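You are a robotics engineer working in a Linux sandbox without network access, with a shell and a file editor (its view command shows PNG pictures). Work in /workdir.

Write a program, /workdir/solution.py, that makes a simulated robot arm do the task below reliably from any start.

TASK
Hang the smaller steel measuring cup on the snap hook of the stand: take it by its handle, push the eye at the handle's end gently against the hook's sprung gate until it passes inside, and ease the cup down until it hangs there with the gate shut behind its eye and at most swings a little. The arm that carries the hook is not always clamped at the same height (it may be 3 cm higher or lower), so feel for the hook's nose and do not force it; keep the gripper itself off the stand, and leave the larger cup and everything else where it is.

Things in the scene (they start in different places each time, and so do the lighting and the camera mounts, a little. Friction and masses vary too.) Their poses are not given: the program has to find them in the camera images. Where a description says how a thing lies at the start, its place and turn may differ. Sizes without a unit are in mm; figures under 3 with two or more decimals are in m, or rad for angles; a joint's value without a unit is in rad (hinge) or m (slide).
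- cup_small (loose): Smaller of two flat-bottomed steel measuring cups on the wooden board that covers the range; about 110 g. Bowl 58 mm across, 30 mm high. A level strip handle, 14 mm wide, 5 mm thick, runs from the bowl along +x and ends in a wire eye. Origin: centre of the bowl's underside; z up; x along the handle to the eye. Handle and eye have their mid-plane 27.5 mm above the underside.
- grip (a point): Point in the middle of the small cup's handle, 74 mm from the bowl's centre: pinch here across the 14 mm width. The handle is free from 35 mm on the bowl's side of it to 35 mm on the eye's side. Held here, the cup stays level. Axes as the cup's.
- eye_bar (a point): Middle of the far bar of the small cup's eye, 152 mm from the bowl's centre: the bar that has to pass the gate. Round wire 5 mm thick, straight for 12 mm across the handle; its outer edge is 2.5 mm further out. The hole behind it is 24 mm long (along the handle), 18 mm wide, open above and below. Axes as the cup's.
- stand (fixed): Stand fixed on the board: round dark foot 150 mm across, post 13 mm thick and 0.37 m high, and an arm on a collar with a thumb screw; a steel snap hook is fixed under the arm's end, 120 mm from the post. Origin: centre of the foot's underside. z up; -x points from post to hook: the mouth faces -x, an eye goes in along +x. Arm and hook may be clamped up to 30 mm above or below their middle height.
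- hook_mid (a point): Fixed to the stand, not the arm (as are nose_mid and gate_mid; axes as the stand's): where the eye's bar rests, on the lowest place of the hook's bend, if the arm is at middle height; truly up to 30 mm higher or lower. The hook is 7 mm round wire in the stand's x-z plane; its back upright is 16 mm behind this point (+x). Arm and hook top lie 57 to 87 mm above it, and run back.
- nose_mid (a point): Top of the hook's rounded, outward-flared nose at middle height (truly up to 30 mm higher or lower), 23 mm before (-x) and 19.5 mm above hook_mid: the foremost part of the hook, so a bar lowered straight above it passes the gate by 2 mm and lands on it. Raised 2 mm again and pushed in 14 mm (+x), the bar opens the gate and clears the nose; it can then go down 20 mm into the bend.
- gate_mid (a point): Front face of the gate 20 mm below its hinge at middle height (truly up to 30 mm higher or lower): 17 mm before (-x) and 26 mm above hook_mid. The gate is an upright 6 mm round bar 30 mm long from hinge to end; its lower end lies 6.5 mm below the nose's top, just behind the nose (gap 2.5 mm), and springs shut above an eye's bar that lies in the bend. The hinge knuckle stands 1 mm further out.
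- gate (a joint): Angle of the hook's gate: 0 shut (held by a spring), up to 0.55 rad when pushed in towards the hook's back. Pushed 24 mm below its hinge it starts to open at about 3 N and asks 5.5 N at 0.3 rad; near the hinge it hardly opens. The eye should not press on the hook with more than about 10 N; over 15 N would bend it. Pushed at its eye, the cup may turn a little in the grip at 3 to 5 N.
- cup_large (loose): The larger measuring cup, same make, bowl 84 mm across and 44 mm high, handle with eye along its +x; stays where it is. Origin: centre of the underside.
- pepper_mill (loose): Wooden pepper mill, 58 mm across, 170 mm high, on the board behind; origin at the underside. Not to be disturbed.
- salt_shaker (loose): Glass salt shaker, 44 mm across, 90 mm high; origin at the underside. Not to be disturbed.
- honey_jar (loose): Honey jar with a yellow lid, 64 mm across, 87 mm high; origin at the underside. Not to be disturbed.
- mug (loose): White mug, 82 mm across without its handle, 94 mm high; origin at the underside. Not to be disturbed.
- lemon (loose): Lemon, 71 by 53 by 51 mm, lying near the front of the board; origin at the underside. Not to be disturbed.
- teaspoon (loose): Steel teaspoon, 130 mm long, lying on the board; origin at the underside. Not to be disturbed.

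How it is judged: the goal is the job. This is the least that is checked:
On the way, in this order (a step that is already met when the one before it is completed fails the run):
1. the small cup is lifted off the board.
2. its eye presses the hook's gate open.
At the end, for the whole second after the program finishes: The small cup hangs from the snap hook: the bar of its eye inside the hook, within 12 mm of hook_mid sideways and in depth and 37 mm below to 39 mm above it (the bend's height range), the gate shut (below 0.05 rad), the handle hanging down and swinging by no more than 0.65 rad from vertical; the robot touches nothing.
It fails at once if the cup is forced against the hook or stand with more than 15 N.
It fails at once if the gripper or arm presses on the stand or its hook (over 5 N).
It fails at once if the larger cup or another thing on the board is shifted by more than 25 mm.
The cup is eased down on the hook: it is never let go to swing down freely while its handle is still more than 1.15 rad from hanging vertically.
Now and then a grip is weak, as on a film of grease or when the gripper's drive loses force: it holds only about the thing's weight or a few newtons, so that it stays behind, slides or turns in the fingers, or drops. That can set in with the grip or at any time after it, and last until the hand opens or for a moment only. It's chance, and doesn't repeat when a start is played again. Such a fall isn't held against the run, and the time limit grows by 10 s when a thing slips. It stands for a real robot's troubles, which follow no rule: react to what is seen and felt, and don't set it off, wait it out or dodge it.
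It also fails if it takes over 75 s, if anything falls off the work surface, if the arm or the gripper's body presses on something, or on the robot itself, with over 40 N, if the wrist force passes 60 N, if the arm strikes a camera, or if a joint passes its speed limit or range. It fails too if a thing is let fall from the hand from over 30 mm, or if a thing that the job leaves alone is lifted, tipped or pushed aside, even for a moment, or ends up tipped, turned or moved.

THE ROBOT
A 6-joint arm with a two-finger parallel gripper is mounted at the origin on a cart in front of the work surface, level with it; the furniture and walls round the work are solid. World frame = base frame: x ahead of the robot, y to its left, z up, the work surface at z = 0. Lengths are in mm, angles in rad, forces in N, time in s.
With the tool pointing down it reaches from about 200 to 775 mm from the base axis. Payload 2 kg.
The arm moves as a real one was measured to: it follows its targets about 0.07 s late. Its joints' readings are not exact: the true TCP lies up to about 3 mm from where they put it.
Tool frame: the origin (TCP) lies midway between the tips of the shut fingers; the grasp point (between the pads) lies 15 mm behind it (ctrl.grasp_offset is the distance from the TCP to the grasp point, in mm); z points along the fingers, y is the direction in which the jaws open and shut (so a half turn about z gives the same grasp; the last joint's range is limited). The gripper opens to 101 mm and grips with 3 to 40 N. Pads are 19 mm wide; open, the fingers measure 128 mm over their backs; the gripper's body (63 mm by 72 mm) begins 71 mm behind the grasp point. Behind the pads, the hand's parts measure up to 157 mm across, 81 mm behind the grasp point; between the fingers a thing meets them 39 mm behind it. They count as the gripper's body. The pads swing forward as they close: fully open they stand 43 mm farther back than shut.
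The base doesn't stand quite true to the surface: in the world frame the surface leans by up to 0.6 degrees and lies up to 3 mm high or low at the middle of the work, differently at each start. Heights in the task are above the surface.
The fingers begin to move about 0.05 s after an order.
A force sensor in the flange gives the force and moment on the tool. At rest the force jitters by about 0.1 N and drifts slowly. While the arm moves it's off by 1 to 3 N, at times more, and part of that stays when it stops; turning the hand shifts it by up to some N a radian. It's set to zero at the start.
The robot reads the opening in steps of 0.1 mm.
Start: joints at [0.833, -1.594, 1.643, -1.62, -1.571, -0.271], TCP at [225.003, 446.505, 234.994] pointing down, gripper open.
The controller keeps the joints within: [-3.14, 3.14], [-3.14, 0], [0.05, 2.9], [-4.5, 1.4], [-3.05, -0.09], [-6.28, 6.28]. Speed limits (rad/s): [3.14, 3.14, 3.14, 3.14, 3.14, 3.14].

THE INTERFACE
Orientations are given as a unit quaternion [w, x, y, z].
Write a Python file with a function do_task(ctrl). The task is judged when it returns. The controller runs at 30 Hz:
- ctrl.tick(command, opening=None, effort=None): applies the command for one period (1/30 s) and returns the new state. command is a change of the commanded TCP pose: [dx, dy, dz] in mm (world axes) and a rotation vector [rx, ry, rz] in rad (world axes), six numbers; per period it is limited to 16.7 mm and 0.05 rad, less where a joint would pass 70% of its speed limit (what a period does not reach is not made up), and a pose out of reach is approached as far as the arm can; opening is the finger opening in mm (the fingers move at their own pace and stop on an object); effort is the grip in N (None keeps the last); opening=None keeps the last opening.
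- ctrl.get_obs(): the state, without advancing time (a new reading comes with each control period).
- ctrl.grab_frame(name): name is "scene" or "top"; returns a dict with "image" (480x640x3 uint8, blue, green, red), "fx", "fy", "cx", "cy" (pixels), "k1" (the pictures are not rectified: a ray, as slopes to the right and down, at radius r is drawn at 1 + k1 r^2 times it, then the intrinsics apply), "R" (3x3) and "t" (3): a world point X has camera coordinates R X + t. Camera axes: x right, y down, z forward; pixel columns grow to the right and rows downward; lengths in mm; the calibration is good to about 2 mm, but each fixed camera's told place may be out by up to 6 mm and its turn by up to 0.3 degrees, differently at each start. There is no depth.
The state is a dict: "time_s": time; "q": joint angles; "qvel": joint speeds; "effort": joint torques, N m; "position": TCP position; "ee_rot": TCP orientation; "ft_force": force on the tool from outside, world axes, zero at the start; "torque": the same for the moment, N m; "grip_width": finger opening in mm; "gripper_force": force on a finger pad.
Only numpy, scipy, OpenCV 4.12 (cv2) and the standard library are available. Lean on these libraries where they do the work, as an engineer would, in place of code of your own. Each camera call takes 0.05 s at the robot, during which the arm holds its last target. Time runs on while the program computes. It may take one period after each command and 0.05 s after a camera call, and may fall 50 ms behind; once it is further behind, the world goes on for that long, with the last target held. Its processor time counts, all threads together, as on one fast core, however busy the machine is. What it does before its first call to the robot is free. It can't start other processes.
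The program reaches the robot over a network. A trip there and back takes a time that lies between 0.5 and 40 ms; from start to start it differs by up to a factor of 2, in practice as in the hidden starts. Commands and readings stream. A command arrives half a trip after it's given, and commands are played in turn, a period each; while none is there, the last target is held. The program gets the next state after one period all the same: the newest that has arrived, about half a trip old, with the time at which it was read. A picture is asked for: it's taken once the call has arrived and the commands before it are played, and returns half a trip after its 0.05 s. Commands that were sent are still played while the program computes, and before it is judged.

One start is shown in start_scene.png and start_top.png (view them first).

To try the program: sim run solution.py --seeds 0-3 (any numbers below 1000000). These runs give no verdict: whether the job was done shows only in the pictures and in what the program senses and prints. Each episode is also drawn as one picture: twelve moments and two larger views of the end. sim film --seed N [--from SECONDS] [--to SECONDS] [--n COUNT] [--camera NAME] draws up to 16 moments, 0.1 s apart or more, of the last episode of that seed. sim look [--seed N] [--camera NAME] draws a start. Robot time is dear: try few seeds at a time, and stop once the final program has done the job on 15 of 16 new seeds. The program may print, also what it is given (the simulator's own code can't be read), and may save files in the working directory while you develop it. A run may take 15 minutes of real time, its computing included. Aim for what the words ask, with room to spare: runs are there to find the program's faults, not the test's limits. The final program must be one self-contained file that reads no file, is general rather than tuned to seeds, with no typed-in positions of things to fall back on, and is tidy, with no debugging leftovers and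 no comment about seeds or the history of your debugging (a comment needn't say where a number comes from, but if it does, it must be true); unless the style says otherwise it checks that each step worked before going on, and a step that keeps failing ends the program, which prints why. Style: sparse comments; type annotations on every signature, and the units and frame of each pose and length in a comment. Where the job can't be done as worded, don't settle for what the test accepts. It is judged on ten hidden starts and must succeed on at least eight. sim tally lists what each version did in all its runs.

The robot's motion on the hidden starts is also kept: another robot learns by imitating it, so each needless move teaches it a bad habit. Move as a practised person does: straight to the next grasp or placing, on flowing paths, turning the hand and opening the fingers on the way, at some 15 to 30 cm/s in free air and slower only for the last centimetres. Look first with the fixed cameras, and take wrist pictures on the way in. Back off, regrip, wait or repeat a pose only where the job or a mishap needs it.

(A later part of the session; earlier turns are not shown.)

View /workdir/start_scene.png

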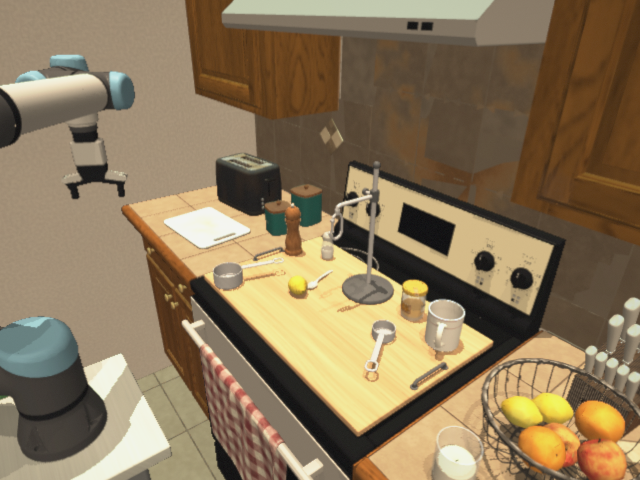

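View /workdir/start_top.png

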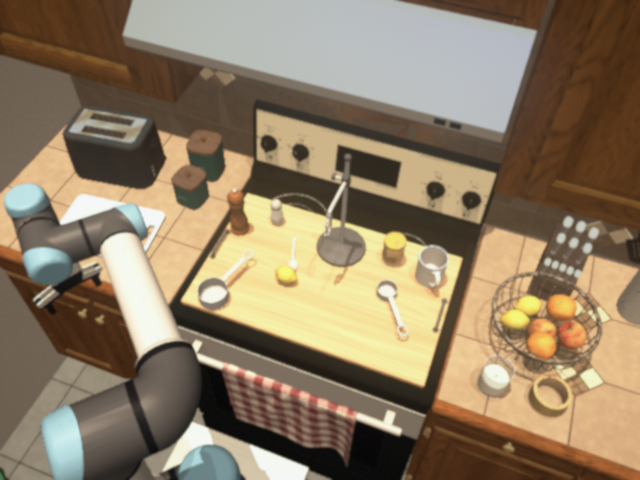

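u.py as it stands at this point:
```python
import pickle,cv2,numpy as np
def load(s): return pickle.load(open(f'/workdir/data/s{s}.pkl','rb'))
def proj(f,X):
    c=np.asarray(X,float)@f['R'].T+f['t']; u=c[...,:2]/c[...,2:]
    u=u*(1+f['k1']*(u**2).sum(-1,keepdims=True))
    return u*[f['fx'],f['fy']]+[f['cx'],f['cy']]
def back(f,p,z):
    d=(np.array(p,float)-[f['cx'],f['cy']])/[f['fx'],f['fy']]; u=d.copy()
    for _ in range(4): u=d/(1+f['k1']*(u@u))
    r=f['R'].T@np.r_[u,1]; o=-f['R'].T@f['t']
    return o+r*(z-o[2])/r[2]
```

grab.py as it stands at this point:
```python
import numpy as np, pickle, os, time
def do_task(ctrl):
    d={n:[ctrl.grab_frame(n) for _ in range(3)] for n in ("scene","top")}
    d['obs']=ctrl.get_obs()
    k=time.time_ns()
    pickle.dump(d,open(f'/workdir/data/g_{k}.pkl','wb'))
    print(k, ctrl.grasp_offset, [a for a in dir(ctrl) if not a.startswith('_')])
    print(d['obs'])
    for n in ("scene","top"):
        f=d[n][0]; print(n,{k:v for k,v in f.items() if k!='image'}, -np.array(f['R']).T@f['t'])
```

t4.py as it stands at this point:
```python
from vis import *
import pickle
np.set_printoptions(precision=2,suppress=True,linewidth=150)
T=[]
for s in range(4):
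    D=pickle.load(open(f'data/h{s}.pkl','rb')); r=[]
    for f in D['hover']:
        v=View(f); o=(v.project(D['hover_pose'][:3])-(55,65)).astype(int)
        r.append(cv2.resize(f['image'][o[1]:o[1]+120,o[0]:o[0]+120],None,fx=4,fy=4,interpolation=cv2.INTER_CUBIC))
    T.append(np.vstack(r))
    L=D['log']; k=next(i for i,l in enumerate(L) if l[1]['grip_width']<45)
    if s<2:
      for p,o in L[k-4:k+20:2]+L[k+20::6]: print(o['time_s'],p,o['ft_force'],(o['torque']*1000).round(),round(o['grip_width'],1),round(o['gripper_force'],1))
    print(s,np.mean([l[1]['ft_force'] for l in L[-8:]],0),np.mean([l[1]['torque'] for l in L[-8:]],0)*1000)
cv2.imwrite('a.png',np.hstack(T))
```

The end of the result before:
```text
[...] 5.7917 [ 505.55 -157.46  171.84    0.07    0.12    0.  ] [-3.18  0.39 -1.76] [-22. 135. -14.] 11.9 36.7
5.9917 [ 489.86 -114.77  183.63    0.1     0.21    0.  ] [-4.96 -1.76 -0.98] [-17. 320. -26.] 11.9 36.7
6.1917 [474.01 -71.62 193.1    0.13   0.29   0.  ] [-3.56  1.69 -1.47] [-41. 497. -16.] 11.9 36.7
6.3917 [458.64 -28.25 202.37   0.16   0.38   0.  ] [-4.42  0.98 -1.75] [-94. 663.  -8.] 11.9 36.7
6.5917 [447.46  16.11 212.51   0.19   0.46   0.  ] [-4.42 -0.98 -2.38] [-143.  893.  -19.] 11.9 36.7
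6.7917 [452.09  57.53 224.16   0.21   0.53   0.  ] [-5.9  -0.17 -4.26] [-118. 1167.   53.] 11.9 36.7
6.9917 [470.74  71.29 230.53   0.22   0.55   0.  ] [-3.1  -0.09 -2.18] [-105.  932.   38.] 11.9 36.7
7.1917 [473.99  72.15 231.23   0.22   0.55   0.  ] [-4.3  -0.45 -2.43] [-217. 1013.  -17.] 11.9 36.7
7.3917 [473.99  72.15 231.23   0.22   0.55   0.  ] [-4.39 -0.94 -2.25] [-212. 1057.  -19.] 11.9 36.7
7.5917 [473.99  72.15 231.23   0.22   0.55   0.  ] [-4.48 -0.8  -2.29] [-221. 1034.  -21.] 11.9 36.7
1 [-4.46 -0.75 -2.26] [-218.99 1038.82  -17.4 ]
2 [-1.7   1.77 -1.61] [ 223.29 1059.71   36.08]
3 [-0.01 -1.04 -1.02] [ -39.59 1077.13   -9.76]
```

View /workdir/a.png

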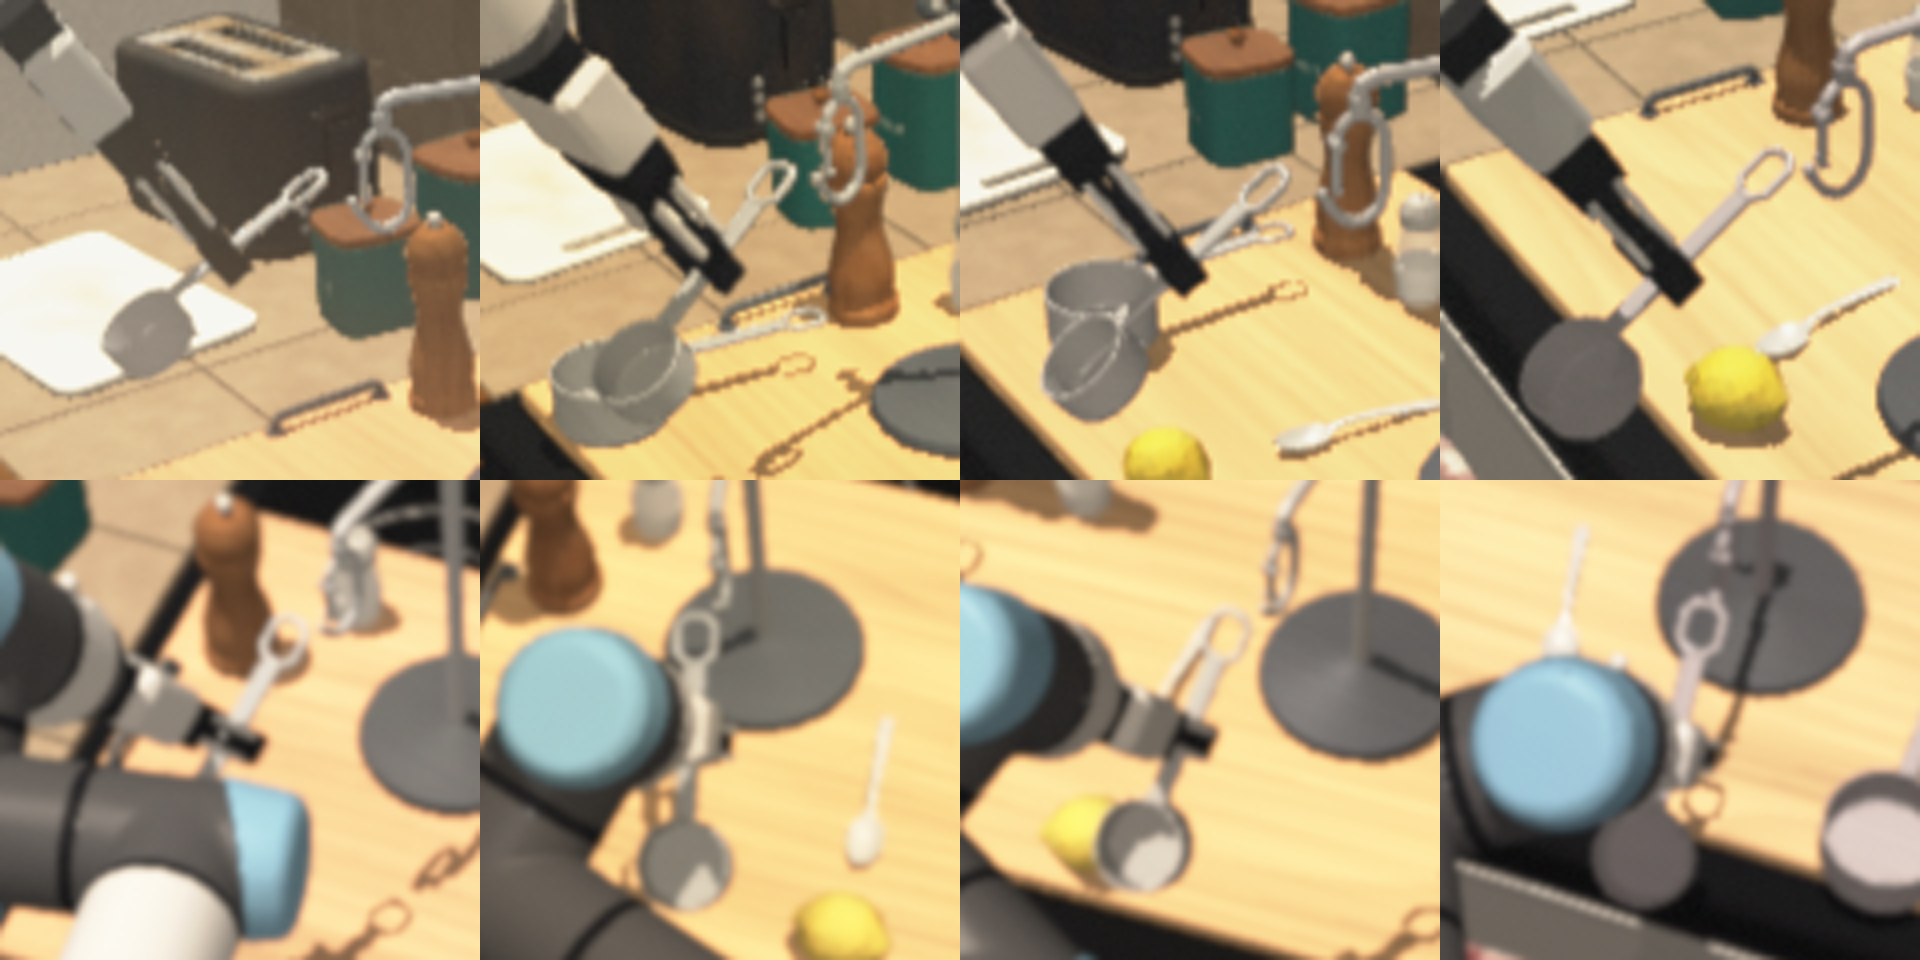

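```bash
cd /workdir; cat > solution.py <<'E'
"""Hang the small measuring cup on the stand's snap hook.

Units: mm, rad, N, s; picture places in px. Frames:
  world  the robot's base frame.
  hook   origin where the eye's bar rests in the bend, x towards the post, z up.
  cup    origin in the middle of the eye's far bar, x from bowl to eye, z out of the bowl.
  hand   origin at the grasp point, y along the jaws' travel, z back towards the wrist.
A Pose is [x, y, z (mm), yaw, pitch, roll (rad)] of such a frame in the world frame;
positive pitch raises its x axis.
"""
from typing import Any, Callable, Optional, Sequence

import cv2
import numpy as np
from scipy import ndimage
from scipy.interpolate import BSpline
from scipy.optimize import minimize
from scipy.spatial.transform import Rotation

Array = np.ndarray
Pose = np.ndarray

DT = 1 / 30  # s
UP = np.array([0.0, 0.0, 1.0])
CAMERAS = ("scene", "top")
BOARD = 24.0  # mm, world z of the board's top
REACH = 78.0  # mm, cup x from the grip to the bar
HANDLE_Z = 27.5  # mm, cup z from the bowl's underside to the handle
ENTRY_PITCH = 0.55  # rad, world pitch of the cup: the gate pushes back nearly along the handle
HANG_PITCH = 1.50  # rad, world pitch of the freely hanging cup
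HAND_PITCH = 0.87  # rad, world pitch of the hand at the release: clear of the hook and the shoulder
ON_NOSE = np.array([-23.0, 0.0, 22.0])  # mm, hook frame: the bar lying on the nose
OPEN = 48.0  # mm between the pads
FIRM, LIGHT = 40.0, 7.0  # N; the handle can pivot in a light grip
TRIES = 4


class Failure(Exception):
    """The job cannot go on."""


class Setback(Exception):
    """A step failed and may be tried again."""


# ---------------------------------------------------------------- geometry

def make_pose(place: Sequence[float], yaw: float = 0.0, pitch: float = 0.0, roll: float = 0.0) -> Pose:
    return np.array([*place, yaw, pitch, roll], float)  # place: mm, world


def axes(pose: Pose) -> Array:
    return Rotation.from_euler("ZYX", pose[..., 3:] * (1, -1, 1)).as_matrix()


def to_world(pose: Pose, points: Any) -> Array:
    return np.asarray(points) @ axes(pose).T + pose[:3]  # mm, the pose's frame -> world


def to_local(pose: Pose, points: Array) -> Array:
    return (points - pose[:3]) @ axes(pose)  # mm, world -> the pose's frame


def unit(v: Array) -> Array:
    return v / np.linalg.norm(v, axis=-1, keepdims=True)


def wrap(angle: float) -> float:
    return (angle + np.pi) % (2 * np.pi) - np.pi


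def drum(radius: float, heights: Sequence[float], x: float = 0.0, n: int = 32) -> Array:
    # mm, model frame: corners of an upright cylinder
    a = np.arange(n) * 2 * np.pi / n
    return np.concatenate([np.c_[x + radius * np.cos(a), radius * np.sin(a), np.full(n, z)] for z in heights])


def wire(radius: float, line: Sequence[Sequence[float]]) -> list[Array]:
    # mm, model frame: one convex part for each stretch of the line
    ball = radius * np.concatenate([drum(np.cos(a), [np.sin(a)], n=12) for a in np.linspace(-1.5, 1.5, 7)])
    return [np.r_[ball + a, ball + b] for a, b in zip(line, line[1:])]


def upright(*line: tuple[float, float]) -> list[tuple[float, float, float]]:
    return [(x, 0.0, z) for x, z in line]  # mm, hook frame


# Convex parts in mm, cup frame: bowl, handle, eye.
CUP = [drum(29, (-HANDLE_Z, 2.5), -152),
       np.array([(x, y, z) for x in (-124.0, -29.0) for y in (-7, 7) for z in (-2.5, 2.5)]),
       *wire(2.5, [(x, y, 0) for x, y in [(-29, 5), (-22, 11.5), (-6, 11.5), (0, 6), (0, -6), (-6, -11.5),
                                          (-22, -11.5), (-29, -5), (-29, 5)]])]
# Convex parts in mm, hook frame: bow, gate, knuckle, stem, arm, screw, collar, post.
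HOOK = [*wire(3.5, upright((-23, 16), (-14, 3.5), (-7, -4), (0, -6), (7, -4), (13, 2), (16, 12), (16, 44),
                           (10, 55), (0, 60), (-9, 55), (-14, 46))),
        *wire(3, upright((-14, 46), (-14, 16))), *wire(4, [(-14, -3, 46), (-14, 3, 46)]),
        *wire(5.5, upright((0, 64), (0, 72))), *wire(5, upright((0, 77), (6, 81), (120, 81))),
        *wire(3, [(120, 0, 81), (120, 30, 81)]), drum(12, (66, 96), 120), drum(6.5, (-60, 115), 120)]
# Convex parts in mm from the centre of the foot's underside: foot, post.
FOOT = [drum(75, (0, 6)), drum(6.5, (0, 370))]
# Points in mm, hook frame, that the robot keeps away from.
STAND = np.concatenate([np.linspace(*upright(a, b), 8) for a, b in [
    ((-25, 15), (0, 85)), ((-25, 15), (5, -10)), ((0, 85), (120, 85)), ((120, 170), (120, 0)),
    ((120, 0), (120, -220))]])
# Search grid over the range, mm, world frame.
CELL = 3.0
GRID = np.stack(np.meshgrid(np.arange(360, 930, CELL), np.arange(-420, 420, CELL), [BOARD], indexing="ij"),
                -1)[:, :, 0]


# ---------------------------------------------------------------- vision

class View:
    """A calibrated picture, with a map in which steel is bright and wood and its shadows are dark."""

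    def __init__(self, frame: dict[str, Any], first: Optional["View"] = None) -> None:
        self.R, self.t, self.k1 = np.array(frame["R"]), np.array(frame["t"]), frame["k1"]
        self.focal = np.array([frame["fx"], frame["fy"]])
        self.centre = first.centre if first else np.array([frame["cx"], frame["cy"]])
        self.image = frame["image"].astype(np.float32)
        self.tint = first.tint if first else self.wood_tint()
        blue, red = self.image[..., 0], self.image[..., 2]
        grey = (blue - self.tint * red) / (1 - self.tint)
        self.steel = cv2.GaussianBlur(np.minimum(grey, 2.6 * red - grey).clip(-10), (0, 0), 0.5)

    def wood_tint(self) -> float:
        blue, _, red = self.sample(self.image, GRID[::3, ::3]).reshape(-1, 3).T
        lit = red >= np.median(red)
        return float(np.median(blue[lit]) / np.median(red[lit]))

    def keep_new(self, first: "View") -> None:
        self.steel = (200 * (self.steel - first.steel) / (200 - first.steel).clip(70)).clip(0)

    def project(self, points: Array) -> Array:
        seen = points @ self.R.T + self.t  # mm, world -> camera
        slope = seen[..., :2] / seen[..., 2:]
        return slope * (1 + self.k1 * (slope * slope).sum(-1, keepdims=True)) * self.focal + self.centre

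    def jacobian(self, point: Array) -> Array:
        return (self.project(point + np.eye(3)) - self.project(point)).T  # px per mm, world

    def slide(self, pose: Pose, shift: Array) -> Pose:
        """The pose moved level so that its picture moves by shift (px)."""
        return pose + make_pose([*np.linalg.solve(self.jacobian(pose[:3])[:, :2], shift), 0])

    def sample(self, image: Array, points: Array) -> Array:
        # points: a 2-D array of places in mm, world
        return cv2.remap(image, self.project(points).astype(np.float32), None, cv2.INTER_LINEAR)


class Outline:
    """The silhouette of a model in one view, good for poses near the one it is made for."""

    def __init__(self, view: View, parts: list[Array], pose: Pose) -> None:
        turn = axes(pose)
        drawn = [view.project(part @ turn.T + pose[:3]) for part in parts]
        low, high = np.concatenate(drawn).min(0) - 4, np.concatenate(drawn).max(0) + 4
        mask = np.zeros((4 * (high - low)).astype(int)[::-1], np.uint8)
        points, normals = [], []
        for part, pixels in zip(parts, drawn):
            hull = cv2.convexHull(pixels.astype(np.float32), returnPoints=False)[:, 0]
            cv2.fillConvexPoly(mask, np.rint(4 * (pixels[hull] - low)).astype(np.int32), 1)
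            hull = np.append(hull, hull[0])
            sides = np.diff(pixels[hull], axis=0)
            arc = np.append(0, np.cumsum(np.linalg.norm(sides, axis=1)))
            at = np.arange(0.5, arc[-1])
            points.append(np.stack([np.interp(at, arc, c) for c in part[hull].T], 1))
            normals.append(unit(sides[np.searchsorted(arc, at) - 1, ::-1]) * (1, -1))
        self.view = view
        self.points, self.normals = np.concatenate(points), np.concatenate(normals)  # mm, model frame; px
        x, y = np.rint(4 * (self.pixels(pose) + 1.2 * self.normals - low)).astype(int).T
        self.keep(mask[y, x] == 0)

    def keep(self, which: Any) -> None:
        self.points, self.normals = self.points[which], self.normals[which]

    def pixels(self, pose: Pose) -> Array:
        return self.view.project(self.points @ axes(pose).swapaxes(-1, -2) + pose[..., None, :3])

    def contrast(self, pose: Pose, shift: Any = 0.0) -> Array:
        """How much more like steel the picture is just inside each point than just outside."""
        pixels = self.pixels(pose) + shift
        both = np.stack([pixels - self.normals, pixels + self.normals])
        inside, outside = ndimage.map_coordinates(self.view.steel, [both[..., 1], both[..., 0]], float, order=1)
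        return np.arcsinh((inside - outside) / 30)

    def search(self, pose: Pose, radius: int) -> tuple[float, Array]:
        """The best score within radius (px), and the shift (px) that gives it."""
        shifts = np.mgrid[-radius:radius + 1, -radius:radius + 1].reshape(2, -1).T.astype(float)
        scores = self.contrast(pose, shifts[:, None]).mean(1)
        return scores.max(), shifts[scores.argmax()]


def polish(score: Callable[[Array], float], start: Array, scale: Sequence[float]) -> Array:
    def cost(x: Array) -> float:
        return -score(start + x * scale)

    def slope(x: Array) -> Array:
        return np.array([cost(x + step) - cost(x - step) for step in 0.2 * np.eye(len(x))]) / 0.4

    options = {"maxiter": 12, "maxls": 4, "ftol": 1e-4}
    return start + minimize(cost, np.zeros(len(start)), jac=slope, method="L-BFGS-B", options=options).x * scale


def round_things(image: Array, radius: float, rim: float, count: int) -> Array:
    """Places (mm, world) of the clearest bright discs (radius, rim: mm) in a map over GRID."""
    n = int((radius + rim) / CELL)
    distance = np.hypot(*np.mgrid[-n:n + 1, -n:n + 1]) * CELL - radius
    inside, outside = (distance < -2) & (distance > -2 * rim), (distance > 2) & (distance < rim)
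    score = cv2.filter2D(image.astype(np.float32), -1, inside / inside.sum() - outside / outside.sum())
    peaks = score == cv2.dilate(score, np.ones((13, 13)))
    return GRID[peaks][np.argsort(-score[peaks])[:count]]


def find_foot(view: View) -> Array:
    red = view.sample(view.image, GRID + 5 * UP)[..., 2]
    dark = (red < 165) & (view.sample(view.steel, GRID + 5 * UP) > 25)
    fits = []
    for place in round_things(1.0 * dark - (red > 185), 76, 20, 3):
        score, shift = Outline(view, FOOT, make_pose(place)).search(make_pose(place), 3)
        fits.append((score, view.slide(make_pose(place), shift)[:3]))
    return max(fits, key=lambda fit: fit[0])[1]  # mm, world


def find_hook(views: list[View]) -> Pose:
    """The hook's pose. Each view's calibration is shifted so that it shows the hook just there."""
    def hook_over(foot: Array, yaw: float, height: float) -> Pose:
        return make_pose(foot + (-120 * np.cos(yaw), -120 * np.sin(yaw), height), yaw)  # mm, world

    feet = [find_foot(view) for view in views]
    fits = []
    for middle in np.arange(-0.6, 0.61, 0.15):
        trials = [(middle + turn, height) for turn in np.linspace(-0.06, 0.06, 5) for height in range(190, 278, 2)]
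        scores = np.zeros(len(trials))
        for view, foot in zip(views, feet):
            outline = Outline(view, HOOK[:-3], hook_over(foot, middle, 230))
            outline.keep(slice(None, None, 2))
            scores += outline.contrast(np.array([hook_over(foot, *trial) for trial in trials])).mean(1)
        fits.append((scores.max(), trials[scores.argmax()]))
    poses = [hook_over(foot, *max(fits)[1]) for foot in feet]
    outlines = [Outline(view, HOOK, pose) for view, pose in zip(views, poses)]

    def score(x: Array) -> float:
        return np.mean([outline.contrast(make_pose(pose[:3], x[4]), shift).mean()
                        for outline, pose, shift in zip(outlines, poses, (x[:2], x[2:4]))])

    best = polish(score, np.append(np.zeros(4), poses[0][3]), (1, 1, 1, 1, 0.03))
    if score(best) < 0.5:
        raise Failure("the stand's hook is not to be seen")
    hook = make_pose(np.mean(poses, 0)[:3], best[4])
    for view, pose, shift in zip(views, poses, (best[:2], best[2:4])):
        view.centre = view.centre + shift + view.project(pose[:3]) - view.project(hook[:3])
    return hook


def cup_guesses(view: View) -> list[Pose]:
    """Poses of the likeliest bowls with a strip running from them."""
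    yaws = np.arange(0, 2 * np.pi, 0.035)
    along = np.c_[np.cos(yaws), np.sin(yaws), 0 * yaws]
    guesses = []
    for bowl in round_things(np.arcsinh(view.sample(view.steel, GRID + 15 * UP).clip(0) / 40), 30, 14, 10):
        strip = bowl + HANDLE_Z * UP + np.arange(45, 122, 5)[:, None, None] * along  # mm, world
        left, middle, right = (view.sample(view.steel, strip + y * np.cross(UP, along)) for y in (14, 0, -14))
        ridge = np.arcsinh((middle - np.maximum(left, right)) / 40).mean(0)
        best = ridge.argmax()
        guesses.append((ridge[best], make_pose(bowl + HANDLE_Z * UP + 152 * along[best], yaws[best])))
    return [pose for _, pose in sorted(guesses, key=lambda guess: -guess[0])[:4]]


def fit_lying_cup(view: View, guess: Pose, radius: int) -> tuple[float, Pose]:
    """The cup's pose within radius (px) of the guess, scored so that bowl, handle and eye must all fit."""
    def cup_at(x: Array) -> Pose:
        pose = make_pose([x[0], x[1], guess[2]], x[2], *guess[4:])
        return pose + make_pose(REACH * axes(pose)[:, 0])

    outline = Outline(view, CUP, guess)
    grip = to_world(view.slide(guess, outline.search(guess, radius)[1]), (-REACH, 0, 0))
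    cup = cup_at(polish(lambda x: outline.contrast(cup_at(x)).mean(), np.append(grip[:2], guess[3]), (3, 3, 0.05)))
    parts = ndimage.mean(outline.contrast(cup), np.digitize(outline.points[:, 0], (-122, -31)), range(3))
    return float(np.cbrt(parts.clip(0.01).prod())), cup


def find_cup(views: list[View]) -> Optional[Pose]:
    """The pose of the small cup on the board."""
    scene, top = views
    found = []
    for guess in cup_guesses(top):
        score, cup = fit_lying_cup(top, guess, 3)
        if score > 0.3:
            other_score, other = fit_lying_cup(scene, cup, 5)
            found.append(((score + other_score) / 2, (cup + other) / 2))
    score, cup = max(found, key=lambda fit: fit[0], default=(0.0, None))
    return cup if score > 0.6 else None


def fit_held_cup(views: list[View], guess: Pose) -> tuple[list[float], Pose]:
    """The pose of the cup in the fingers, from near the guess, and its eye's score in each view."""
    def pitched(turn: float) -> Pose:
        return guess + make_pose((0, 0, 0), 0, turn)

    def score(x: Array) -> float:
        return sum(np.average(outline.contrast(pitched(x[4]), shift), weights=1 + 3 * eye)
                   for outline, eye, shift in zip(outlines, eyes, (x[:2], x[2:4])))

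    scene, top = outlines = [Outline(view, CUP, guess) for view in views]
    scene.keep(abs(scene.points[:, 0] + REACH) > 14)
    top.keep(top.points[:, 0] > -55)
    eyes = [outline.points[:, 0] > -55 for outline in outlines]
    _, shift, turn = max(((*scene.search(pitched(turn), 7), turn) for turn in np.arange(-0.12, 0.25, 0.06)),
                         key=lambda fit: fit[0])
    best = polish(score, np.r_[shift, top.search(pitched(turn), 7)[1], turn], (1, 1, 1, 1, 0.03))
    # The top view is trusted less along the handle than across it.
    along = unit(top.view.jacobian(guess[:3]) @ axes(guess)[:, 0])
    trust = np.array([0.3 * along, along[::-1] * (1, -1)])
    move = np.linalg.lstsq(np.r_[scene.view.jacobian(guess[:3]), trust @ top.view.jacobian(guess[:3])],
                           np.r_[best[:2], trust @ best[2:4]], rcond=None)[0]  # mm, world
    scores = [outline.contrast(pitched(best[4]), shift)[eye].mean()
              for outline, eye, shift in zip(outlines, eyes, (best[:2], best[2:4]))]
    return scores, pitched(best[4]) + make_pose(move)


# ---------------------------------------------------------------- motion

def spline(poses: Sequence[Pose], n: int = 300) -> Array:
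    degree = min(3, len(poses) - 1)
    knots = np.r_[[0] * degree, np.linspace(0, 1, len(poses) - degree + 1), [1] * degree]
    return BSpline(knots, np.array(poses), degree)(np.linspace(0, 1, n))


def timed(path: Array, speed: float, ramp: float) -> Array:
    """One pose a period along the path, at up to speed (mm/s), easing in and out over ramp (s)."""
    steps = np.diff(path, axis=0)
    times = np.hypot(np.linalg.norm(steps[:, :3], axis=1) / speed, np.linalg.norm(steps[:, 3:], axis=1) / 1.35)
    times = np.append(0, np.cumsum(times + 1e-9))
    pace = np.convolve(np.ones(int(times[-1] / DT) + 1), np.hanning(int(ramp / DT) + 3)[1:-1])
    return np.stack([np.interp(np.cumsum(pace) / pace.sum() * times[-1], times, c) for c in path.T], 1)


def clearance(path: Array, things: Array, with_cup: bool) -> Array:
    """For each hand pose, the gap (mm) between a capsule model of the robot and points (mm, world)."""
    place = path[:, :3]
    x, y, z = np.moveaxis(axes(path), -1, 0)
    wrist3 = place + 318 * z
    pan = np.arctan2(wrist3[:, 1], wrist3[:, 0]) - np.arcsin((133 / np.hypot(*wrist3.T[:2])).clip(0, 1))
    side = np.c_[-np.sin(pan), np.cos(pan), 0 * pan]
    wrist2 = wrist3 - 100 * unit(np.cross(side, z))
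    wrist1 = wrist2 - 133 * side
    span = wrist1 - 163 * UP
    length = np.linalg.norm(span, axis=1, keepdims=True)
    along = (length**2 + 425**2 - 392**2) / (2 * length)
    elbow = 163 * UP + (along * span + np.sqrt((425**2 - along**2).clip(0)) * np.cross(span, side)) / length
    limbs = [(place - 25 * y, place + 25 * y, 15), (place + 85 * z - 40 * y, place + 85 * z + 40 * y, 30),
             (place + 85 * z, wrist3, 45), (wrist3, wrist2, 48), (wrist2, wrist1, 52), (wrist1, elbow, 48)]
    if with_cup:
        limbs += [(place - 75 * x, place + 65 * x, 15), (place - 76 * x - 12 * z, place - 72 * x - 12 * z, 33)]
    gaps = []
    for start, end, radius in limbs:
        limb, offset = (end - start)[:, None], things - start[:, None]
        share = ((offset * limb).sum(-1) / (limb * limb).sum(-1)).clip(0, 1)
        gaps.append(np.linalg.norm(offset - share[..., None] * limb, axis=-1).min(1) - radius)
    return np.min(gaps, 0)


def route(low: Pose, high: Sequence[Pose], things: Array, with_cup: bool) -> Array:
    """A short path of hand poses that rises from low and ends along high, round things (mm, world)."""
    def corners(aside: float, back: float) -> list[Pose]:
        over = low + make_pose((170 if with_cup else 120) * UP + aside * away - (back / 3, 0, 0))  # mm, world
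        return [low, low + make_pose(55 * UP), over, (over + high[0]) / 2 - make_pose((back, 0, 0)), *high]

    def cost(poses: list[Pose]) -> float:
        path = spline(poses, 30)
        return (np.linalg.norm(np.diff(path[:, :3], axis=0), axis=1).sum()
                + 0.4 * ((40 - clearance(path, things, with_cup)).clip(0) ** 2).sum()
                + 0.1 * ((300 - np.hypot(*path.T[:2])).clip(0) ** 2).sum())

    offsets = (low[:3] - things) * (1, 1, 0)
    away = unit(offsets[np.linalg.norm(offsets, axis=1).argmin()])
    return spline(min((corners(aside, back) for aside in (0, 30, 60) for back in range(0, 241, 30)), key=cost))


class Hand:
    """Commands the hand frame's pose and keeps the newest readings."""

    def __init__(self, ctrl: Any) -> None:
        self.ctrl, self.obs = ctrl, ctrl.get_obs()
        turn = Rotation.from_quat(np.roll(self.obs["ee_rot"], -1)) * Rotation.from_euler("x", np.pi)
        self.pose = make_pose(self.obs["position"] + turn.apply(ctrl.grasp_offset * UP),
                              *turn.as_euler("ZYX") * (1, -1, 1))
        self.opening, self.effort = OPEN, FIRM
        self.forces = [self.obs["ft_force"]]  # N, world axes

    def step(self, pose: Pose) -> None:
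        old, new = axes(self.pose), axes(pose)
        move = pose[:3] - self.pose[:3] - self.ctrl.grasp_offset * (new - old)[:, 2]  # mm, world
        turn = Rotation.from_matrix(new @ old.T).as_rotvec()
        self.obs = self.ctrl.tick(np.r_[move, turn], self.opening, self.effort)
        self.pose = pose.copy()
        self.forces.append(self.obs["ft_force"])

    def wait(self, seconds: float, until: Callable[[], bool] = bool) -> None:
        for _ in range(round(seconds / DT)):
            self.step(self.pose)
            if until():
                return

    def follow(self, path: Array, speed: float, ramp: float, until: Callable[[], bool] = bool) -> bool:
        """Move along the path at speed (mm/s); True if the condition cut it short."""
        for pose in timed(path, speed, ramp):
            self.step(pose)
            if until():
                return True
        return False

    def force(self, periods: int = 5) -> Array:
        return np.median(self.forces[-periods:], axis=0)

    def felt_from_below(self) -> bool:
        # The sensor's offset wanders, so a touch is a quick rise over the readings just before.
        return self.forces[-1][2] - np.median(self.forces[-10:-3], axis=0)[2] > 1.8

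    def empty(self) -> bool:
        return self.obs["grip_width"] < 3.0  # mm


# ---------------------------------------------------------------- the job

class Job:
    def __init__(self, ctrl: Any) -> None:
        self.ctrl, self.hand = ctrl, Hand(ctrl)
        self.first = [View(ctrl.grab_frame(name)) for name in CAMERAS]
        self.hook = find_hook(self.first)
        self.stand = to_world(self.hook, STAND)  # mm, world
        self.bar = np.array([REACH, 0.0, 0.0])  # mm, hand frame
        self.tilt = 0.0  # rad, the cup's pitch less the hand's

    def look(self) -> list[View]:
        return [View(self.ctrl.grab_frame(name), first) for name, first in zip(CAMERAS, self.first)]

    def held_cup(self) -> Pose:
        pose = self.hand.pose
        return make_pose(to_world(pose, self.bar), pose[3], pose[4] + self.tilt)

    def bar_place(self) -> Array:
        return to_local(self.hook, self.held_cup()[:3])  # mm, hook frame

    def hand_for(self, bar: Sequence[float], pitch: Optional[float] = None) -> Pose:
        """The hand's pose that puts the eye's bar at a place (mm, hook frame)."""
        now = self.hand.pose
        pose = make_pose(to_world(self.hook, bar), now[3] + wrap(self.hook[3] - now[3]),
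                         now[4] if pitch is None else pitch)
        return pose - make_pose(axes(pose) @ self.bar)

    def steer(self, places: Sequence[Any], speed: float, until: Callable[[], bool] = bool) -> bool:
        """Lead the bar smoothly past places (mm, hook frame) at speed (mm/s)."""
        return self.hand.follow(spline([self.hand.pose, *map(self.hand_for, places)]), speed, 0.15, until)

    def pick(self, cup: Pose) -> None:
        hand = self.hand
        if abs(wrap(cup[3] - hand.pose[3])) > np.pi / 2:
            hand.pose = make_pose(hand.pose[:3], hand.pose[3] + np.pi, *-hand.pose[4:])  # the same hand
        grasp = make_pose(to_world(cup, (-REACH, 0, 0)), hand.pose[3] + wrap(cup[3] - hand.pose[3]))
        hand.opening, hand.effort = OPEN, FIRM
        hand.follow(route(grasp, [hand.pose], self.stand, False)[::-1], 280, 0.6)
        hand.opening = 0.0
        hand.wait(1.0, lambda: hand.obs["gripper_force"] > 0.7 * FIRM)
        hand.wait(0.07)

    def carry(self) -> None:
        end = [self.hand_for(place, ENTRY_PITCH) for place in ((-75, 0, 26), (-48, 0, 30))]
        self.hand.follow(route(self.hand.pose, end, self.stand, True), 250, 0.6)
        self.hand.wait(0.1)

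    def measure(self) -> None:
        views = self.look()
        for view, first in zip(views, self.first):
            view.keep_new(first)
        scores, cup = fit_held_cup(views, self.held_cup())
        print("held", np.round(scores, 2), to_local(self.hook, cup[:3]).round(1), self.bar_place().round(1), round(cup[4] - self.hand.pose[4], 3))
        self.bar, self.tilt = to_local(self.hand.pose, cup[:3]), cup[4] - self.hand.pose[4]

    def feel_nose(self) -> None:
        self.steer([ON_NOSE + 6 * UP], 60)
        if not self.steer([ON_NOSE - 6 * UP], 9, self.hand.felt_from_below):
            raise Setback("no nose")
        print("nose", self.bar_place().round(1))
        self.hook[2] += self.bar_place()[2] + 0.7 - ON_NOSE[2]

    def push_in(self) -> None:
        self.steer([(-23, 0, 25), (-16, 0, 24.5), (-11, 0, 22), (-8, 0, 15), (-2, 0, 8), (0, 0, 5)], 22)
        self.hand.wait(0.1)

    def ease_down(self) -> None:
        hand = self.hand
        hand.effort = LIGHT
        start, pitch = hand.pose, hand.pose[4] + self.tilt
        bar = self.bar_place()
        path = []
        for s in np.linspace(0, 1, 100):
            now = pitch + s * (HANG_PITCH - pitch)
            move = REACH * np.array([np.cos(pitch) - np.cos(now), 0, np.sin(pitch) - np.sin(now)])
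            move += min(1, 3 * s) * ((0, 0, 7) - bar)
            path.append(start + make_pose(axes(self.hook) @ move, 0, s * (HAND_PITCH - start[4])))
        hand.follow(np.array(path), 60, 0.3)
        z = hand.pose[2]
        hit = hand.follow(spline([hand.pose, hand.pose - make_pose(16 * UP)]), 9, 0.1, hand.felt_from_below)
        print("seat", hit, z - hand.pose[2])

    def release(self) -> None:
        hand = self.hand
        hand.opening = OPEN
        hand.wait(0.6, lambda: hand.obs["grip_width"] > 30)
        away = hand.pose + make_pose(axes(self.hook) @ (-65, 0, 45), 0, -0.25)
        hand.follow(spline([hand.pose, away]), 150, 0.4)


def do_task(ctrl: Any) -> None:
    job = Job(ctrl)
    job.pick(find_cup(job.first))
    job.carry()
    job.measure()
    job.feel_nose()
    job.push_in()
    job.measure()
    job.ease_down()
    job.release()
E
cat > tail.py <<'E'

import pickle as _p, time as _t, sys as _s, traceback as _tb
_real=do_task
class _Spy:
    def __init__(s,c): s.c=c; s.grasp_offset=c.grasp_offset; s.log=[]; s.frames=[]; s.job=None
    def get_obs(s): return s.c.get_obs()
    def where(s):
        f=_s._getframe(); n=[]
        while f:
            o=f.f_locals.get('self')
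            if isinstance(o,Job): s.job=o; n.append(f.f_code.co_name)
            f=f.f_back
        return next((x for x in n if x not in('steer','look','move')),'')
    def grab_frame(s,n):
        f=s.c.grab_frame(n); w=s.where(); s.frames.append((w,n,f,s.job.held_cup() if hasattr(s.job,'tilt') else None,s.job.hand.pose.copy())); return f
    def tick(s,c,o=None,e=None):
        w=s.where(); o,e=_fault(s,w,o,e)
        r=s.c.tick(c,o,e); s.log.append((w,s.job.bar_place(),axes(s.job.hook).T@r['ft_force'],r)); return _mask(s,r)
def _fault(s,w,o,e): return o,e
def _mask(s,r): return r
def do_task(ctrl):
    s=_Spy(ctrl)
    try: _real(s)
    except Exception: print(_tb.format_exc())
    k=_t.time_ns(); _p.dump((s.log,s.frames),open(f'/workdir/data/g_{k}.pkl','wb')); print('DUMP',k)
E
cat > t5.py <<'E'
from solution import *
import solution as S, pickle,time
from u import load
np.set_printoptions(precision=2,suppress=True,linewidth=150)
for s in range(16):
    d=load(s); V=[View(d[c][0]) for c in CAMERAS]; h=find_hook(V)
    r=[]
    for g in cup_guesses(V[1]):
        a,c=fit_lying_cup(V[1],g,3); b,c2=fit_lying_cup(V[0],c,5); r.append('%.2f/%.2f'%(a,b))
    print(s,h[:4],find_cup(V)[:4],r)
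T=[]
for s in range(4):
    D=pickle.load(open(f'data/h{s}.pkl','rb')); V=[View(f) for f in D['start']]; h=find_hook(V)
    W=[View(f,v) for f,v in zip(D['hover'],V)]; [w.keep_new(v) for w,v in zip(W,V)]
    g=D['hover_pose'].copy(); g[:3]=to_world(g,(78,0,0)); sc,c=fit_held_cup(W,g); print(np.array(sc),c-g); r=[]
    for v in W:
        u=Outline(v,CUP,c).pixels(c); o=(v.project(c[:3])-(65,15)).astype(int)
        im=cv2.cvtColor(cv2.resize(v.steel[o[1]:o[1]+90,o[0]:o[0]+90].clip(0,255).astype('u1'),None,fx=5,fy=5,interpolation=cv2.INTER_CUBIC),8)
        for p in ((u-o+.5)*5).astype(int): cv2.circle(im,tuple(p),1,(0,0,255),-1)
        r.append(im)
    T.append(np.vstack(r))
cv2.imwrite('a.png',np.hstack(T))
cam=np.array([-310,-330,1480.])
for hx in (500,680):
  for hy in (-130,0,140):
    for yaw in (-.3,0,.15,.3):
        h=make_pose((hx,hy,255),yaw); b=to_world(h,(-48,0,30)); r=[]
        for p in (.55,.65,.75):
            P=make_pose(b,yaw,p); e=to_world(P,(-15,0,0)); P[:3]=to_world(P,(-78,0,0))
            r.append(clearance(P[None],np.linspace(e,(e+cam)/2,100),False)[0])
        print(hx,hy,yaw,np.round(r),end=' | ')
    print()
E
python3 t5.py
```

View /workdir/a.png

```text
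0 [612.76 132.4  276.    -0.25] [521.11 329.89  51.5    2.66] ['1.48/1.55', '0.19/0.37', '0.33/1.40', '0.43/0.46']
1 [586.28  94.79 242.     0.22] [ 609.61 -219.99   51.5     0.03] ['1.25/1.54', '0.54/0.12', '0.75/0.62', '0.15/0.20']
2 [553.41 -66.83 256.    -0.21] [ 643.21 -236.82   51.5     5.62] ['1.14/1.59', '0.31/0.08', '0.20/0.32', '0.73/0.78']
3 [ 498.56 -120.95  226.      0.04] [622.99 262.84  51.5    0.69] ['1.05/1.47', '0.71/0.58', '0.44/1.29', '0.56/0.04']
4 [638.77 -11.2  264.    -0.22] [508.56  98.05  51.5    4.71] ['1.42/1.60', '0.35/0.42', '0.81/0.64', '0.43/0.35']
5 [628.52 142.49 226.    -0.11] [451.38 189.88  51.5    2.79] ['1.32/1.43', '0.65/1.37', '0.50/0.34', '0.15/0.20']
6 [603.3  -78.76 284.    -0.07] [ 619.83 -237.54   51.5     0.14] ['1.57/1.84', '1.42/1.21', '0.34/0.42', '0.23/0.43']
7 [618.44  76.81 240.    -0.14] [ 525.11 -258.69   51.5     4.05] ['1.29/1.46', '0.58/1.20', '0.62/0.11', '0.41/0.50']
8 [619.76 -57.61 274.     0.14] [595.81 311.73  51.5    1.  ] ['1.48/1.50', '0.67/0.60', '0.64/1.37', '0.52/0.02']
9 [659.06  54.25 266.     0.13] [548.16 -80.49  51.5    1.41] ['1.39/1.55', '0.41/0.55', '0.20/0.49', '0.99/0.74']
10 [668.42 -12.48 256.    -0.18] [623.42 247.91  51.5    6.2 ] ['1.40/1.51', '0.41/0.06', '0.65/0.59', '0.26/0.16']
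11 [518.58  24.24 232.    -0.23] [568.2   77.34  51.5    5.22] ['1.21/1.54', '0.74/0.59', '0.34/0.33', '0.27/0.56']
12 [612.34 -30.37 246.    -0.17] [ 534.95 -386.91   51.5     4.93] ['1.65/1.86', '0.71/0.57', '0.61/0.54', '0.97/0.41']
13 [616.84  53.59 228.    -0.13] [441.44 370.84  51.5    2.  ] ['1.49/1.68', '0.59/0.70', '0.85/0.72', '0.16/0.21']
14 [634.74  75.14 264.     0.18] [523.7  -21.31  51.5    1.68] ['1.63/1.59', '0.54/0.52', '0.25/0.21', '0.87/0.74']
15 [616.91 -64.01 256.    -0.23] [616.4  244.9   51.5    6.24] ['1.54/1.77', '0.91/0.60', '0.24/0.56', '0.72/0.63']
[1.58 1.58] [ 6.4   2.99  4.48  0.   -0.01  0.  ]
[1.48 0.89] [ 5.43  7.06 -1.88  0.    0.01  0.  ]
[1.65 1.25] [ 5.67  6.63 -1.27  0.    0.08  0.  ]
[1.7  1.23] [ 9.2  -2.89  1.26  0.    0.02  0.  ]
500 -130 -0.3 [27. 33. 40.] | 500 -130 0 [19. 26. 34.] | 500 -130 0.15 [11. 25. 32.] | 500 -130 0.3 [ 9. 25. 32.] | 
500 0 -0.3 [31. 37. 42.] | 500 0 0 [20. 28. 35.] | 500 0 0.15 [17. 25. 32.] | 500 0 0.3 [ 4. 23. 31.] | 
500 140 -0.3 [35. 40. 45.] | 500 140 0 [23. 30. 36.] | 500 140 0.15 [18. 25. 32.] | 500 140 0.3 [12. 22. 30.] | 
680 -130 -0.3 [20. 27. 33.] | 680 -130 0 [ 3. 18. 26.] | 680 -130 0.15 [-21.  10.  25.] | 680 -130 0.3 [-15.  14.  25.] | 
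680 0 -0.3 [24. 31. 37.] | 680 0 0 [11. 20. 28.] | 680 0 0.15 [-5. 16. 25.] | 680 0 0.3 [-28.   4.  23.] | 
680 140 -0.3 [29. 35. 40.] | 680 140 0 [15. 22. 29.] | 680 140 0.15 [ 7. 17. 25.] | 680 140 0.3 [-13.   7.  22.] |
```

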